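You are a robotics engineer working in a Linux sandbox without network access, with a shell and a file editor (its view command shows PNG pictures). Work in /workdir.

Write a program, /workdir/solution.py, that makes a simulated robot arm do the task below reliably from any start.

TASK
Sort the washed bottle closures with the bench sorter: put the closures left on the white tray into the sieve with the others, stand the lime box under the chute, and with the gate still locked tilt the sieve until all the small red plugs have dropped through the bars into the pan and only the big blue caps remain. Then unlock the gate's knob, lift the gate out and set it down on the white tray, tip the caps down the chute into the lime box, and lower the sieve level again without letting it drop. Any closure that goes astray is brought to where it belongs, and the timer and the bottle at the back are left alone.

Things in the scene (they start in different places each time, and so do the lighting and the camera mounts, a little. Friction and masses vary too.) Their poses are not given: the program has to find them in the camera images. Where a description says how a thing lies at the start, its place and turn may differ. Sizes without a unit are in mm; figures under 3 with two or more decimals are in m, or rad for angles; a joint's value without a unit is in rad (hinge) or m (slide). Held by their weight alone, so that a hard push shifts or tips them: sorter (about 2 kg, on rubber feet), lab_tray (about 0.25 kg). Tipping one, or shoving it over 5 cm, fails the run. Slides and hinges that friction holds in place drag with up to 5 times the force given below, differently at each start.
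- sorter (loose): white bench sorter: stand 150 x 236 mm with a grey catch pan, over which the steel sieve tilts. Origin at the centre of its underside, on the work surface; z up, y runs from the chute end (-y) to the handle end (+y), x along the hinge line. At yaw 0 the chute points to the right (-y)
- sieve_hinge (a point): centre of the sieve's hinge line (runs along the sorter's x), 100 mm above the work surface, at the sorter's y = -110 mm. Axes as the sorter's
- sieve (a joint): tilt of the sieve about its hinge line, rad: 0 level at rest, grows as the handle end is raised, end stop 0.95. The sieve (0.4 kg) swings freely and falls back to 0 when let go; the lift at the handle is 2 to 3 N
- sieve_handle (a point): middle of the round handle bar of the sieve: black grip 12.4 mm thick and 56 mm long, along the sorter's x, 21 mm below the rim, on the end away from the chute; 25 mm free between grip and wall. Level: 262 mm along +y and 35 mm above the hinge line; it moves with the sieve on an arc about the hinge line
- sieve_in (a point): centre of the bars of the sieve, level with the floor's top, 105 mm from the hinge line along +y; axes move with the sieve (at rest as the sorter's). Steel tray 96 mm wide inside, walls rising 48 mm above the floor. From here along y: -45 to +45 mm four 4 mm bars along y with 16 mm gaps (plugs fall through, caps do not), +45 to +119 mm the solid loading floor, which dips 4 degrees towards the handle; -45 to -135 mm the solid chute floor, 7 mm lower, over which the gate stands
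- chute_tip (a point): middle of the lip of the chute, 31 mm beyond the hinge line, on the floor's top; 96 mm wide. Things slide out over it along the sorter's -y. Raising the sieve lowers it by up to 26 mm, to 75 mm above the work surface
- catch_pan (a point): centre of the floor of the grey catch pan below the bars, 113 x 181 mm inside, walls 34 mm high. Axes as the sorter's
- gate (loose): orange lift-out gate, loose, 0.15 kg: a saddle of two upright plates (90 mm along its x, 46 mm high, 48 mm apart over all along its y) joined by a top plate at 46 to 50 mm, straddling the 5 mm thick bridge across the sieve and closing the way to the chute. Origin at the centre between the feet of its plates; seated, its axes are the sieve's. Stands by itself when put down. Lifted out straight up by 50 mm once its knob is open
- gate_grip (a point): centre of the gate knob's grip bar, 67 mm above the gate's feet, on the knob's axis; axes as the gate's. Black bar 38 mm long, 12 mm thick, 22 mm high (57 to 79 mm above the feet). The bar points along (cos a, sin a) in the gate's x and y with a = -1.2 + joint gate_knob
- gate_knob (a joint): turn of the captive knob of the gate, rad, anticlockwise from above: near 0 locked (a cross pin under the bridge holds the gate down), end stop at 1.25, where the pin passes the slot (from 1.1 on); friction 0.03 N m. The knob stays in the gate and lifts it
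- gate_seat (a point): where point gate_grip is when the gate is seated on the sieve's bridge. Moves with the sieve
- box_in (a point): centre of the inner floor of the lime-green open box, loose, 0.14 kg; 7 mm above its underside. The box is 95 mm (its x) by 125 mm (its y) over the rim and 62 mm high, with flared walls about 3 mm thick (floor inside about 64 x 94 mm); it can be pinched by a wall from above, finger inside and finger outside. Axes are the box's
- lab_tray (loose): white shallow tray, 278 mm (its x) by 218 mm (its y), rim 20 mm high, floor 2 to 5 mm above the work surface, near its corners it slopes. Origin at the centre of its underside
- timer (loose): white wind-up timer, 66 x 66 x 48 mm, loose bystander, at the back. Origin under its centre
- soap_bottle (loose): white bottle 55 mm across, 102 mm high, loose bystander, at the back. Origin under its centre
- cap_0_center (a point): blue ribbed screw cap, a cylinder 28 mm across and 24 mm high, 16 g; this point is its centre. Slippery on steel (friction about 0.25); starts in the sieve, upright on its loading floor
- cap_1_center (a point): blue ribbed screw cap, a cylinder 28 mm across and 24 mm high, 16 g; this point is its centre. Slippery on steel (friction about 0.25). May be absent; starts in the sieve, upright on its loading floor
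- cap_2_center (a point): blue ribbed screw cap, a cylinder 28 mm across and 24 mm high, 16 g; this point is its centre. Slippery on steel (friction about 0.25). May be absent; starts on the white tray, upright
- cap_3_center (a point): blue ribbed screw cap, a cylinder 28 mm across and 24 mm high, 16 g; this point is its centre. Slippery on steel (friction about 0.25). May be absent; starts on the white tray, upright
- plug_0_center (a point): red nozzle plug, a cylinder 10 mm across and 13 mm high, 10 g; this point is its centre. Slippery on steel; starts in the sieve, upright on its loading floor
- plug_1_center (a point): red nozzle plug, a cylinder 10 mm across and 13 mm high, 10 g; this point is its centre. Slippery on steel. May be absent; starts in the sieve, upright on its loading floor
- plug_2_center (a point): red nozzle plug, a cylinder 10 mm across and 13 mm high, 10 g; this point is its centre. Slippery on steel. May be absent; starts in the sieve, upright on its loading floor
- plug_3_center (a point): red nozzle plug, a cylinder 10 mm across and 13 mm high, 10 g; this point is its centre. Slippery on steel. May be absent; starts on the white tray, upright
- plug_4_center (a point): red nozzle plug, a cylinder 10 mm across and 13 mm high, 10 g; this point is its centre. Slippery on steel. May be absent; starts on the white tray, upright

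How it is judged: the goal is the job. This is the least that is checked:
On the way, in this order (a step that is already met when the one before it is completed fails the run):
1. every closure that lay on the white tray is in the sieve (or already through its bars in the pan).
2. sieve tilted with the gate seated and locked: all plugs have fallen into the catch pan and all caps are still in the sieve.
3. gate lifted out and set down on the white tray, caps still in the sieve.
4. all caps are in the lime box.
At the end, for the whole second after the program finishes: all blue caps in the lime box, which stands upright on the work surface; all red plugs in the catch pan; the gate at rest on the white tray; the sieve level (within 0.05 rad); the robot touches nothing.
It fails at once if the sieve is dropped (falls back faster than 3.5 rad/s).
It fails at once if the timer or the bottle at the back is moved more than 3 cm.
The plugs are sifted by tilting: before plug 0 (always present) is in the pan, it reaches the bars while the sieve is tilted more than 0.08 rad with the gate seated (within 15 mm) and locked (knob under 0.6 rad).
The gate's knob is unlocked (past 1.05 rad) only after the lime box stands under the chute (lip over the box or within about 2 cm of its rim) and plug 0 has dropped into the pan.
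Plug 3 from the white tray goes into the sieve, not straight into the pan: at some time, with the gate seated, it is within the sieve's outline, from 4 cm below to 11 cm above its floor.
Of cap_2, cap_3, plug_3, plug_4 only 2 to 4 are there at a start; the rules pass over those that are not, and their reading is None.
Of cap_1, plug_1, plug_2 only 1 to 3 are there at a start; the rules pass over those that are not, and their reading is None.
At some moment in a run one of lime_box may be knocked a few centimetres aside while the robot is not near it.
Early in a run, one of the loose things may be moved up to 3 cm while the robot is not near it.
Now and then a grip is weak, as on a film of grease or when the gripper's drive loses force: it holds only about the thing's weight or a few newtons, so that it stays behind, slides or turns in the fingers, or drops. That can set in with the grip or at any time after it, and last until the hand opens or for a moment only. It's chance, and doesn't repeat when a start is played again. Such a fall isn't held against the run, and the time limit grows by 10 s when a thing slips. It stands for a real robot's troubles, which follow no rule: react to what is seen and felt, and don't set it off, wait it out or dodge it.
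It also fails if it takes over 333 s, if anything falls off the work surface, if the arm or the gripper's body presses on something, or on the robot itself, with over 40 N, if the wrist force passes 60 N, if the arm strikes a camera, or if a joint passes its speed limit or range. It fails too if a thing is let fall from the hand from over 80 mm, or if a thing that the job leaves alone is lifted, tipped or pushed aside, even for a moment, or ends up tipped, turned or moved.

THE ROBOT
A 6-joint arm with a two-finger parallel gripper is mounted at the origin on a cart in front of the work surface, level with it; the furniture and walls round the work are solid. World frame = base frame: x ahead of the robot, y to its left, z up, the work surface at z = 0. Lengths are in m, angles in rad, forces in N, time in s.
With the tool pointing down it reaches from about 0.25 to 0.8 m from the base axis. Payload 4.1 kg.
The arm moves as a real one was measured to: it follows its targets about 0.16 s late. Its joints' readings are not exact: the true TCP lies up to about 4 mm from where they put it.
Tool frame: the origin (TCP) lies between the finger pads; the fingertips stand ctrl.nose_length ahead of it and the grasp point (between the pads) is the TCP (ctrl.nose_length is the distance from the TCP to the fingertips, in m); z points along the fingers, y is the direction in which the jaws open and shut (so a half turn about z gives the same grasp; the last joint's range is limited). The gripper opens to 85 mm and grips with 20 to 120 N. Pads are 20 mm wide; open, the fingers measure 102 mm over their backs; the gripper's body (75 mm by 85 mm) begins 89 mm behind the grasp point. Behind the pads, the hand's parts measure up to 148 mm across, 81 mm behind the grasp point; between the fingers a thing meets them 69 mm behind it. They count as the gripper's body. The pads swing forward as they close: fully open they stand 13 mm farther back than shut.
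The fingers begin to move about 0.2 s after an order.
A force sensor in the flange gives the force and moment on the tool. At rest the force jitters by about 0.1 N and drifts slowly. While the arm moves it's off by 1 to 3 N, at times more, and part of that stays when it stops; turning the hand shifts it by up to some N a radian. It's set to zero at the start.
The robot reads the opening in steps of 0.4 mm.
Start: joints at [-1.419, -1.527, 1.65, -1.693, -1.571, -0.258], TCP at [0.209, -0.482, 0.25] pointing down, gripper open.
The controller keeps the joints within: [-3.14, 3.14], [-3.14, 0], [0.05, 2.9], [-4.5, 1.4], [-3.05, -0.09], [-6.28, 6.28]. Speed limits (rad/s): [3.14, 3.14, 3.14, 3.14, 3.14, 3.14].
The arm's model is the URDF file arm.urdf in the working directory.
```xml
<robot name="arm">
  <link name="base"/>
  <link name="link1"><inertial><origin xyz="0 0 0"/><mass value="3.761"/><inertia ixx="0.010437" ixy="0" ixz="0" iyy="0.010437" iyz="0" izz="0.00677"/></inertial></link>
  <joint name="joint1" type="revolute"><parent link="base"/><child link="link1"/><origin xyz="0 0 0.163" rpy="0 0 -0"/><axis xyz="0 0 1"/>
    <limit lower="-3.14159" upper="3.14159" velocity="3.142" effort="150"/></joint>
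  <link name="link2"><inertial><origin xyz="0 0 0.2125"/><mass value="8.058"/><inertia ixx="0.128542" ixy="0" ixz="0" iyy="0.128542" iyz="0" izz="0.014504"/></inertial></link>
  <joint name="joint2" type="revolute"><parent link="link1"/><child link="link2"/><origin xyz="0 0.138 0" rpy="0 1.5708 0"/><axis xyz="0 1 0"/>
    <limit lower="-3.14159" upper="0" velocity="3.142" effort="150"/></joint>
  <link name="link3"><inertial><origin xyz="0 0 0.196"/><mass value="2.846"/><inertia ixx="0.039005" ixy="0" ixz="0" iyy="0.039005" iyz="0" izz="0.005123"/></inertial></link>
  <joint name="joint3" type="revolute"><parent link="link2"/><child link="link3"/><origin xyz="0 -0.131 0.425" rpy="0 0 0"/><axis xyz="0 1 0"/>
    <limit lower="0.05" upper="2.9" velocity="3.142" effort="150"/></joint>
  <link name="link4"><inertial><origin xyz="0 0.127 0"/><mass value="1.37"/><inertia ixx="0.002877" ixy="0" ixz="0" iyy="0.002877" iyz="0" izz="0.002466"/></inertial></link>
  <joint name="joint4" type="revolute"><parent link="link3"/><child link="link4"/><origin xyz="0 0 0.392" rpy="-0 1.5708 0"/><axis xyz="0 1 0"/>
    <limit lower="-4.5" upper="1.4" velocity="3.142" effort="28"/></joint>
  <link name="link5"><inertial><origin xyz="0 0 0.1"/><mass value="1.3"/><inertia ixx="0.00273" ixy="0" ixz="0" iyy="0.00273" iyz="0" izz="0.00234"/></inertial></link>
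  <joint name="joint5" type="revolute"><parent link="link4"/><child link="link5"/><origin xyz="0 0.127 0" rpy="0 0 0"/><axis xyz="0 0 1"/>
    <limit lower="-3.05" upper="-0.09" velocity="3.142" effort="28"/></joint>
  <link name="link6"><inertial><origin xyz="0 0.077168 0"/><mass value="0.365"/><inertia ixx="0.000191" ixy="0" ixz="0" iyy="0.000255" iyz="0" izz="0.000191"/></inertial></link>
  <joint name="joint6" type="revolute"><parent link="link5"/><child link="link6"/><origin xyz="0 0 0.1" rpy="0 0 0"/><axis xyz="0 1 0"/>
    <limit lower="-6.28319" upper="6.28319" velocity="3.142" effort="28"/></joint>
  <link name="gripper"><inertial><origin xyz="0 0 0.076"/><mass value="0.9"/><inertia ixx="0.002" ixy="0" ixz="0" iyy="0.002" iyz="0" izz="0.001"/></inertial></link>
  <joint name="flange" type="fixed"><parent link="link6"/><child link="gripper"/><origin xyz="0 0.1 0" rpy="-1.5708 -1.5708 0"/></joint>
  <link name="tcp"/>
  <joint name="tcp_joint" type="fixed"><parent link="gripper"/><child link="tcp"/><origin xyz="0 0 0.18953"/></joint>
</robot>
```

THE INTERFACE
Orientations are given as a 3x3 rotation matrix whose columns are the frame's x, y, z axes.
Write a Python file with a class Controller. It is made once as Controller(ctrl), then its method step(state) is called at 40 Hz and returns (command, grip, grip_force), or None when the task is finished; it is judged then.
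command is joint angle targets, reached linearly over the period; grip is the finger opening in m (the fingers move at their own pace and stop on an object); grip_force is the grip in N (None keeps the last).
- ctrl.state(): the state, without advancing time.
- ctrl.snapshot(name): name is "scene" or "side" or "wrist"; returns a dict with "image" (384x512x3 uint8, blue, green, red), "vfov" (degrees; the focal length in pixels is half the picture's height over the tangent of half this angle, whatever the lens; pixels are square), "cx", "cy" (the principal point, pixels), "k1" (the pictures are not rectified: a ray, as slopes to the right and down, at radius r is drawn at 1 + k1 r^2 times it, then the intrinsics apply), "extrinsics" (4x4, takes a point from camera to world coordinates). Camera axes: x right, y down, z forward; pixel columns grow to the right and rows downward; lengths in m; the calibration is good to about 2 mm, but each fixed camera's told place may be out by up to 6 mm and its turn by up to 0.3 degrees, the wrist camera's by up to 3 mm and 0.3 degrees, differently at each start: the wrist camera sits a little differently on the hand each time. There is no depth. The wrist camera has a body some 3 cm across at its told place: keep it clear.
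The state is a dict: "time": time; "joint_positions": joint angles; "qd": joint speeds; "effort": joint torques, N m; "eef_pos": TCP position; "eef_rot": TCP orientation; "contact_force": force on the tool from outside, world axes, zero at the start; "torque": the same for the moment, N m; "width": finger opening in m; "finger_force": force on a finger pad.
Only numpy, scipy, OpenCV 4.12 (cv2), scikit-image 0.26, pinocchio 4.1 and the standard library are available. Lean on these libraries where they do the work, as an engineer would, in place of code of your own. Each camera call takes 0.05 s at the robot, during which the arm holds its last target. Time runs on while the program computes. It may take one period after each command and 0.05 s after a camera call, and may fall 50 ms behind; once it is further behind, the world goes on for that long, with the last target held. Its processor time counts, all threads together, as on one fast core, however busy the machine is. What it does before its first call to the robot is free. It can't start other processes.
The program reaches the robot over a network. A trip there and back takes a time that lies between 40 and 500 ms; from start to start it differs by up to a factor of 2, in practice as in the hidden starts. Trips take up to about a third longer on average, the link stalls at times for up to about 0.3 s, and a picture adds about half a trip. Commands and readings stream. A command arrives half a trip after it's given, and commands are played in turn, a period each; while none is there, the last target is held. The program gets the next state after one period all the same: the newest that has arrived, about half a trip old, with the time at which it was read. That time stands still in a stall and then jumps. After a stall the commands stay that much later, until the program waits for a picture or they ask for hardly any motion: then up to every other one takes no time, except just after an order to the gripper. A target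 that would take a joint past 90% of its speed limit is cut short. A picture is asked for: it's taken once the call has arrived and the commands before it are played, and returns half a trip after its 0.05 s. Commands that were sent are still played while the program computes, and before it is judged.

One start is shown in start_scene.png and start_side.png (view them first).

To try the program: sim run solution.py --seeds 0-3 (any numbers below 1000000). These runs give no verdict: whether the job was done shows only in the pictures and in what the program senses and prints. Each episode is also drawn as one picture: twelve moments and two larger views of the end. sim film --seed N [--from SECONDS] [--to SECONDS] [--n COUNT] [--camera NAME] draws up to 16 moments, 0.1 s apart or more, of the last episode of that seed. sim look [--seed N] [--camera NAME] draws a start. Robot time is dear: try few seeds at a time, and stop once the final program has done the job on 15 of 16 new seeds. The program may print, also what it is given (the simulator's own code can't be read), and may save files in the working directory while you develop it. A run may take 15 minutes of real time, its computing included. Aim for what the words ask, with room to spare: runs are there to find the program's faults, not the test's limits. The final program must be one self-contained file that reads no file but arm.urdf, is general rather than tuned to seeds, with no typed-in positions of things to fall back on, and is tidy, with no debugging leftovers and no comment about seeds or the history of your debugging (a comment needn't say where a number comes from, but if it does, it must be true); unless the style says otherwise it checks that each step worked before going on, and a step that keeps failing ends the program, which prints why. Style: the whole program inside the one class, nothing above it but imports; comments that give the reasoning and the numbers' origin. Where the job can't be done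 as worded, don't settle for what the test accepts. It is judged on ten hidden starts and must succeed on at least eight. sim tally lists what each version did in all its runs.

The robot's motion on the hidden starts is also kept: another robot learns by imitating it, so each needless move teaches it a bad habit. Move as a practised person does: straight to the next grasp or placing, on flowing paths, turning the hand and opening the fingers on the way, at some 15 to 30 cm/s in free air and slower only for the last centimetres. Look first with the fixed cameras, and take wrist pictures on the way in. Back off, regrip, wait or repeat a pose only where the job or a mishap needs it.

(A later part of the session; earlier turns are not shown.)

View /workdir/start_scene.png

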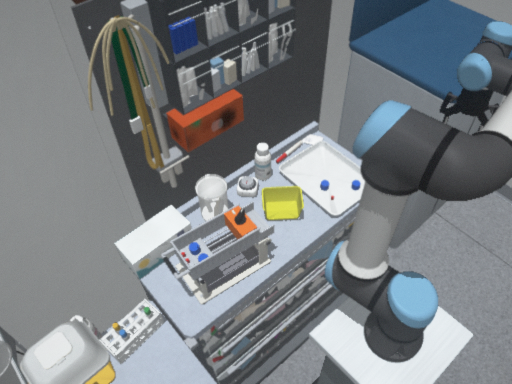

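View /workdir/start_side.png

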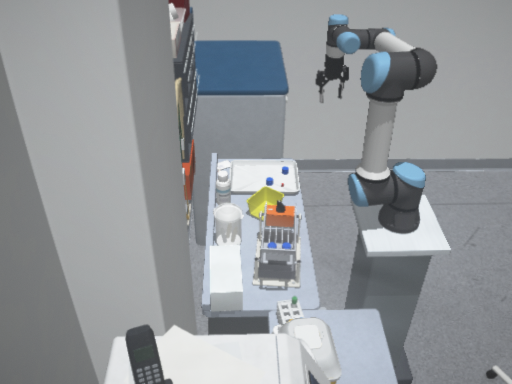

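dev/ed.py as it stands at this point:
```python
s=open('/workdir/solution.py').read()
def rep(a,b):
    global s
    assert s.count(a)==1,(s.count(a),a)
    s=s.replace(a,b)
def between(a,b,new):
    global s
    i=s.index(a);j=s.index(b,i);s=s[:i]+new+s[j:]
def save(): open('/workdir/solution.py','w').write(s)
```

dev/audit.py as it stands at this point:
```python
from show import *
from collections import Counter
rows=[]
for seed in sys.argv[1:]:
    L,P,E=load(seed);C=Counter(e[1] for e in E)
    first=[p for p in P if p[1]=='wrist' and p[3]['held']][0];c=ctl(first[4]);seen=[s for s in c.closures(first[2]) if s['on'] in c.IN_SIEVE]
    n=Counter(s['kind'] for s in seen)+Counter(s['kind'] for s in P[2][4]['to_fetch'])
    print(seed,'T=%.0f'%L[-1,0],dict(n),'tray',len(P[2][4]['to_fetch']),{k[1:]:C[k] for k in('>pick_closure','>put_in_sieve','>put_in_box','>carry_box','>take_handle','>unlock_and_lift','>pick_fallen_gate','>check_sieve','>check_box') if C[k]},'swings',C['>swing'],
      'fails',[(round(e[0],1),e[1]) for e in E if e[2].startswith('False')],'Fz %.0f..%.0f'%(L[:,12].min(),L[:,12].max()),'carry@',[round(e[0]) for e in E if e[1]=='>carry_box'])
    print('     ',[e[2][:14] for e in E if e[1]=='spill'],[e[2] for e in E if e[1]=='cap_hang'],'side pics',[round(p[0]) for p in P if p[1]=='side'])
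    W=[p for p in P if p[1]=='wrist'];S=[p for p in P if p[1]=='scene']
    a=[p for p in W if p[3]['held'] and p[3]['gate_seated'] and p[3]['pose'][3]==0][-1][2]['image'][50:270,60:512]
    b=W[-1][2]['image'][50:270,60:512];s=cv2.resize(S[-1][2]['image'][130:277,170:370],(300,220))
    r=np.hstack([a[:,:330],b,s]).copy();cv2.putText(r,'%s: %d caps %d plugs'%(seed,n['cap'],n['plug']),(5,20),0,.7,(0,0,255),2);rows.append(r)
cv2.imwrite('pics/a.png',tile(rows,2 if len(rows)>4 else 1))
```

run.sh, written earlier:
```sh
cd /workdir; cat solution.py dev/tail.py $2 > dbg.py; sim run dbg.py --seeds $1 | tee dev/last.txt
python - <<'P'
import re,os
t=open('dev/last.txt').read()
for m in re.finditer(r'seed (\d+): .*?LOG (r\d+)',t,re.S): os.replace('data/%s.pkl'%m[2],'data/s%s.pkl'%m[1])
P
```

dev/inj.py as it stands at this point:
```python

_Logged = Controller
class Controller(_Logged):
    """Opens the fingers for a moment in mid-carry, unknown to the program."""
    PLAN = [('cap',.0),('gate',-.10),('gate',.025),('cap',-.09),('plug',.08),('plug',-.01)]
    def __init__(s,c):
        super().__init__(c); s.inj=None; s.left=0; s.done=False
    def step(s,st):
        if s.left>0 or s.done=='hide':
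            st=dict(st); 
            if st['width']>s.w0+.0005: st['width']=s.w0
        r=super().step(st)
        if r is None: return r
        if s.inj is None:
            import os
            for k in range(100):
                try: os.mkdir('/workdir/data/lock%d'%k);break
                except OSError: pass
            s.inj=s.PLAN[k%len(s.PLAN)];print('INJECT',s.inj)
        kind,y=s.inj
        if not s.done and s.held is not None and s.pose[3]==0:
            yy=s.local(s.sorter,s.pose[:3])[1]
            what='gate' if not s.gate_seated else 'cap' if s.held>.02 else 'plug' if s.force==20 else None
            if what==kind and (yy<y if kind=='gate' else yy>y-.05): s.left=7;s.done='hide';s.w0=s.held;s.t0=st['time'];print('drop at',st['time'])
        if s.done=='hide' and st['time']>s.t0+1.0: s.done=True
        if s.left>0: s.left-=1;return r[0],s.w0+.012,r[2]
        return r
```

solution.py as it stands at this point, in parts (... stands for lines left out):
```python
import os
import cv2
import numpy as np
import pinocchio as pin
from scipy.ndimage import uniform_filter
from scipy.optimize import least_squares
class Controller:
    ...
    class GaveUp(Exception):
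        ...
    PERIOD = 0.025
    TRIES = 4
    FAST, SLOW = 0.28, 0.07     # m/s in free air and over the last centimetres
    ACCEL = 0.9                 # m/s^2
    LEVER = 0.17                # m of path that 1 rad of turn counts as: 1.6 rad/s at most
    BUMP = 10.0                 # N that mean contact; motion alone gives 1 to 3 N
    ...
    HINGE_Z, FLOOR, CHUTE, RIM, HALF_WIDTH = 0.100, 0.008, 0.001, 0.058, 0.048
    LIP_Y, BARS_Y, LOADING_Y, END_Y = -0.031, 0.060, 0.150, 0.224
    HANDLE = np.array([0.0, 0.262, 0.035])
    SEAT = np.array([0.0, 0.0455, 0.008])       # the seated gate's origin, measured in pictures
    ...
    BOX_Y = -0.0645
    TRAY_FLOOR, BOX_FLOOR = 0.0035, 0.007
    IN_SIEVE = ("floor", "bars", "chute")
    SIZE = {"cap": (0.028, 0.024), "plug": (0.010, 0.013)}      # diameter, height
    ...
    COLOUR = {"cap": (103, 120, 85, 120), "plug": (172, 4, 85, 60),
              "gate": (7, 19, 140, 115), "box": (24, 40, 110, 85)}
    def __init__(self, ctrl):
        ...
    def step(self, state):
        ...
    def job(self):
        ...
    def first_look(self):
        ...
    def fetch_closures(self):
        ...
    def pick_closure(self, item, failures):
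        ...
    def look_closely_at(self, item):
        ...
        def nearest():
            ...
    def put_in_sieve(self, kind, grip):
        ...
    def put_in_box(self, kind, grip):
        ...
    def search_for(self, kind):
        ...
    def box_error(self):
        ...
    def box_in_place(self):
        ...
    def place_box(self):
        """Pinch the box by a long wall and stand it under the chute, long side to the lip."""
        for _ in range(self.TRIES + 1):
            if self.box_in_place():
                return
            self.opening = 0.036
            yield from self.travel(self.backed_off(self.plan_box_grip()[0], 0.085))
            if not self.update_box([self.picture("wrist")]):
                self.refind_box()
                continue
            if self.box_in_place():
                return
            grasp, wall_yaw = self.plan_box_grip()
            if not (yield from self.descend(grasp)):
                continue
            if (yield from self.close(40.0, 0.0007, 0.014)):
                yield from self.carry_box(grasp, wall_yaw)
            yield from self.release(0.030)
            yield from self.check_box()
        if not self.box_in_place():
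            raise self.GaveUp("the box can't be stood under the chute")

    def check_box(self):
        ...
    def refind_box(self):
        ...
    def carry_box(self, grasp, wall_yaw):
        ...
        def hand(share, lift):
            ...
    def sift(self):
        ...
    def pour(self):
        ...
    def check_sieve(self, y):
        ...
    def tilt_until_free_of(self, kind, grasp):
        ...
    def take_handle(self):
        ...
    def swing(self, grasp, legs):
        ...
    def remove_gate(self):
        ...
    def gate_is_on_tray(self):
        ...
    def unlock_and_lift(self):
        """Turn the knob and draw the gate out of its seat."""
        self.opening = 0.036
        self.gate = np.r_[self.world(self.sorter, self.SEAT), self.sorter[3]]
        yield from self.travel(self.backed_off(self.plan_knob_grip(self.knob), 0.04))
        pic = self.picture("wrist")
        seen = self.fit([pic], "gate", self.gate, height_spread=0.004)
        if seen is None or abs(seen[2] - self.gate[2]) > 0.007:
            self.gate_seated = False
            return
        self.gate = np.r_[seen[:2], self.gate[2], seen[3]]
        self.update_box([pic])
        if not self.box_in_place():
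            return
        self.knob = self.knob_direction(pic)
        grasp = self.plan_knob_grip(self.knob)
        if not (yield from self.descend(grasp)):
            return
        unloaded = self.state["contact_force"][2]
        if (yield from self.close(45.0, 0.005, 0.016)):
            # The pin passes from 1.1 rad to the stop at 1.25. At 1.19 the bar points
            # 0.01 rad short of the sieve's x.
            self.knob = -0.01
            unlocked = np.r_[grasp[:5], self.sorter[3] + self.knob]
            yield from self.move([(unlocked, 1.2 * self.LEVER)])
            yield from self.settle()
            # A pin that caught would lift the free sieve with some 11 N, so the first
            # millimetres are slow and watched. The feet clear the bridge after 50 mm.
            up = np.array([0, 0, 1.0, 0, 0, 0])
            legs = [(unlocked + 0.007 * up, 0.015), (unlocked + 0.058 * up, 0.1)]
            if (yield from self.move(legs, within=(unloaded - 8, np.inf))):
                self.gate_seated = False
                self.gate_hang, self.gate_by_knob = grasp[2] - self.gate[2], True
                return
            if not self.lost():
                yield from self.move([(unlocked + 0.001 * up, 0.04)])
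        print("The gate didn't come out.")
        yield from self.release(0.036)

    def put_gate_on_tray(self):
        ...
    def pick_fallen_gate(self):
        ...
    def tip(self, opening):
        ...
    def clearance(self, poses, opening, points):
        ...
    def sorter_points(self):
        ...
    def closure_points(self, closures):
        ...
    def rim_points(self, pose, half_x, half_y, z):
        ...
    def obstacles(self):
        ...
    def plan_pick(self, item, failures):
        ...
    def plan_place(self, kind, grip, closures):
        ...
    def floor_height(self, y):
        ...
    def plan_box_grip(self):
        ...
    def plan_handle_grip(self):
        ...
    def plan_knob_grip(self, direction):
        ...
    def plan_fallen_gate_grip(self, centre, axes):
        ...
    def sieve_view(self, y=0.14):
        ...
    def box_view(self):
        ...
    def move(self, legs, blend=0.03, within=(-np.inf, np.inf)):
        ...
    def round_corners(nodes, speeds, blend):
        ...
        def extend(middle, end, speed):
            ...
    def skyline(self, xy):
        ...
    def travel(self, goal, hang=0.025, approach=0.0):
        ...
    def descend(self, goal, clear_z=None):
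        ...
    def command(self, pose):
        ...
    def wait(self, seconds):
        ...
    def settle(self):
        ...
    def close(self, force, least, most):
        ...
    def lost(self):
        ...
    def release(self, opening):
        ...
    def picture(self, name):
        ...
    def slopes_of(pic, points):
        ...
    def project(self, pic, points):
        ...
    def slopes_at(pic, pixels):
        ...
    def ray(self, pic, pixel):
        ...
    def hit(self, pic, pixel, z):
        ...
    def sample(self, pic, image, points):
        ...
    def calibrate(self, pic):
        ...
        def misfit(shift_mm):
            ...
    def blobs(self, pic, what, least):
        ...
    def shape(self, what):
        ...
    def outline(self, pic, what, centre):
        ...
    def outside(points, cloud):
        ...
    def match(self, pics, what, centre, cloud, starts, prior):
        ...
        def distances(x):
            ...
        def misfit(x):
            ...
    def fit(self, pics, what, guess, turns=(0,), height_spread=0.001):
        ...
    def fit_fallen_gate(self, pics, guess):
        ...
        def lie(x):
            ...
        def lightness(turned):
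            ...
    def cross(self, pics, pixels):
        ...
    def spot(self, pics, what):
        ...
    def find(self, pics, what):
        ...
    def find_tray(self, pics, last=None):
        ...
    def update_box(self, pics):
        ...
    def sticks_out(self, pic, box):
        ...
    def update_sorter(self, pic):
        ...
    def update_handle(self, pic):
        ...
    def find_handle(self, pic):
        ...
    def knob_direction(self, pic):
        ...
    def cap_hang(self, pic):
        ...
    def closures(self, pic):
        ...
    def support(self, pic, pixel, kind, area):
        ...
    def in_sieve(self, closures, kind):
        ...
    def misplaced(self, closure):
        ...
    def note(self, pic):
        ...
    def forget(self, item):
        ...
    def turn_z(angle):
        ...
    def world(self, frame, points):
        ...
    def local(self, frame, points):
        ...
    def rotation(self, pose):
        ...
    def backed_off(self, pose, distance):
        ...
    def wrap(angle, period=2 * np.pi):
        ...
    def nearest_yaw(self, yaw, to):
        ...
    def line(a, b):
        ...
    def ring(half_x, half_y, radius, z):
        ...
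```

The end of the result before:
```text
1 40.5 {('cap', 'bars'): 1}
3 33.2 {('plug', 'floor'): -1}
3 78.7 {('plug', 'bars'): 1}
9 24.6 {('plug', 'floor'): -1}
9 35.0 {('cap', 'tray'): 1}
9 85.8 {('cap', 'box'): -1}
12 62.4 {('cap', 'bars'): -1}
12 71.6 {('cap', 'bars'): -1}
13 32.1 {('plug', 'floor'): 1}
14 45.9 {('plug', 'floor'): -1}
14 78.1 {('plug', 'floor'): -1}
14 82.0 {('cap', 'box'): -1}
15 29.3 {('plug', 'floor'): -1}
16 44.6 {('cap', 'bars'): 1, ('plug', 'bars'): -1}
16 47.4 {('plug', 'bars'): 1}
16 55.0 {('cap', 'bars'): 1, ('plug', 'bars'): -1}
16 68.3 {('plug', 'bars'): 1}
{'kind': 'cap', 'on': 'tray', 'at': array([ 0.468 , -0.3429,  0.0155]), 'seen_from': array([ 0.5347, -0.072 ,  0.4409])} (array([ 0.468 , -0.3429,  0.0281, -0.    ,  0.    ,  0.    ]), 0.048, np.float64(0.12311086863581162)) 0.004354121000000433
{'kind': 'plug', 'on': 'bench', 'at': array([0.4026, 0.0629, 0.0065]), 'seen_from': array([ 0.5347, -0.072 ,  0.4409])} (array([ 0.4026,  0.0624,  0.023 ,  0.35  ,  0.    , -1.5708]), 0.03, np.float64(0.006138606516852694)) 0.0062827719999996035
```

```bash
cd /workdir; cat > dev/e7.py <<'E'
from ed import *
rep('''            if (yield from self.close(40.0, 0.0007, 0.014)):''','''            # The lightest grip: a box that has slid down can then slide back as it is set down.
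            if (yield from self.close(20.0, 0.0007, 0.014)):''')
rep('''                self.gate_seated = False
                self.gate_hang,''','''                self.gate_seated, self.force = False, 25.0      # less is needed to carry it
                self.gate_hang,''')
save()
E
python dev/e7.py
cat > dev/inj2.py <<'E'

_Logged2 = Controller
class Controller(_Logged2):
    """Lets the box slide down for a moment during its first carry."""
    def step(s,st):
        if getattr(s,'bt',None) is not None and st['time']<s.bt+1.2: st=dict(st,width=min(st['width'],s.bw)) if s.held else st
        r=super().step(st)
        if r is None: return r
        if getattr(s,'bt',None) is None and s.held and s.held<.0055 and s.pose[2]>.071: s.bt=st['time'];s.bw=s.held;s.bl=8;print('box slide at',s.bt)
        if getattr(s,'bl',0)>0: s.bl-=1;return r[0],s.bw+.005,r[2]
        return r
E
sed -i "s/    PLAN = .*/    PLAN = [('plug',-.06),('plug',-.06),('plug',-.06)]/; s/'plug' if s.force==20 else None/'plug' if s.held>.006 and s.force==20 else None/" dev/inj.py; cat dev/inj.py dev/inj2.py > dev/inj3.py; rm -rf data/lock*; bash dev/run.sh 11,18,19 dev/inj3.py | grep -v drawn; python dev/audit.py 11 18 19
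```

View /workdir/pics/a.png

```text
seed 11: ran (81.46 s, 0.07 s of it while the program computed)
  peaks (forces smoothed over 0.04 s; joint_speed as a share of its limit): {'wrist_N': 48.99, 'joint_speed': 0.42}
  printed:
    LOG r136181
    INJECT ('plug', -0.06)
    A cap slipped out of the fingers; looking for it.
    drop at 9.175
    A plug slipped out of the fingers; looking for it.
    box slide at 44.4167
    Done: caps in the box, plugs in the pan, gate on the tray, sieve level.
seed 18: ran (87.97 s, 0.07 s of it while the program computed)
  peaks (forces smoothed over 0.04 s; joint_speed as a share of its limit): {'wrist_N': 48.75, 'joint_speed': 0.5}
  printed:
    LOG r116781
    INJECT ('plug', -0.06)
    drop at 6.5667
    A plug slipped out of the fingers; looking for it.
    A plug slipped out of the fingers; looking for it.
    box slide at 50.9583
    Done: caps in the box, plugs in the pan, gate on the tray, sieve level.
seed 19: ran (63.73 s, 0.06 s of it while the program computed)
  peaks (forces smoothed over 0.04 s; joint_speed as a share of its limit): {'wrist_N': 49.37, 'joint_speed': 0.49}
  printed:
    LOG r119026
    INJECT ('plug', -0.06)
    drop at 12.8167
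    A plug slipped out of the fingers; looking for it.
    box slide at 27.6583
    Finished, but the fingers don't fit round a plug on the box; the fingers don't fit round a plug on the box
3 run
11 T=79 {'cap': 3, 'plug': 3} tray 3 {'pick_closure': 5, 'put_in_sieve': 5, 'carry_box': 1, 'take_handle': 2, 'unlock_and_lift': 1, 'check_sieve': 2, 'check_box': 2} swings 4 fails [(4.7, '<travel'), (4.7, '<put_in_sieve'), (9.9, '<travel'), (9.9, '<put_in_sieve'), (72.4, 'spill')] Fz -5..51 carry@ [44]
      ['True 115 0.000', 'False 80 0.000'] ['0.0247', '0.0228'] side pics [0]
18 T=86 {'cap': 3, 'plug': 4} tray 3 {'pick_closure': 8, 'put_in_sieve': 5, 'carry_box': 1, 'take_handle': 2, 'unlock_and_lift': 1, 'check_sieve': 2, 'check_box': 2} swings 4 fails [(7.3, '<travel'), (7.3, '<put_in_sieve'), (13.2, '<close'), (16.3, '<close'), (19.3, '<close'), (22.9, '<travel'), (22.9, '<put_in_sieve'), (78.9, 'spill')] Fz -5..49 carry@ [51]
      ['True 106 -0.00', 'False 59 -0.00'] ['0.0238'] side pics [0]
19 T=62 {'cap': 3, 'plug': 3} tray 3 {'pick_closure': 5, 'put_in_sieve': 3, 'carry_box': 1, 'take_handle': 2, 'unlock_and_lift': 1, 'check_sieve': 2, 'check_box': 2} swings 4 fails [(13.6, '<travel'), (13.6, '<put_in_sieve'), (53.2, 'spill')] Fz -7..47 carry@ [27]
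      ['True 88 0.0025', 'False 78 0.000'] ['0.0220', '0.0246'] side pics [0]
```

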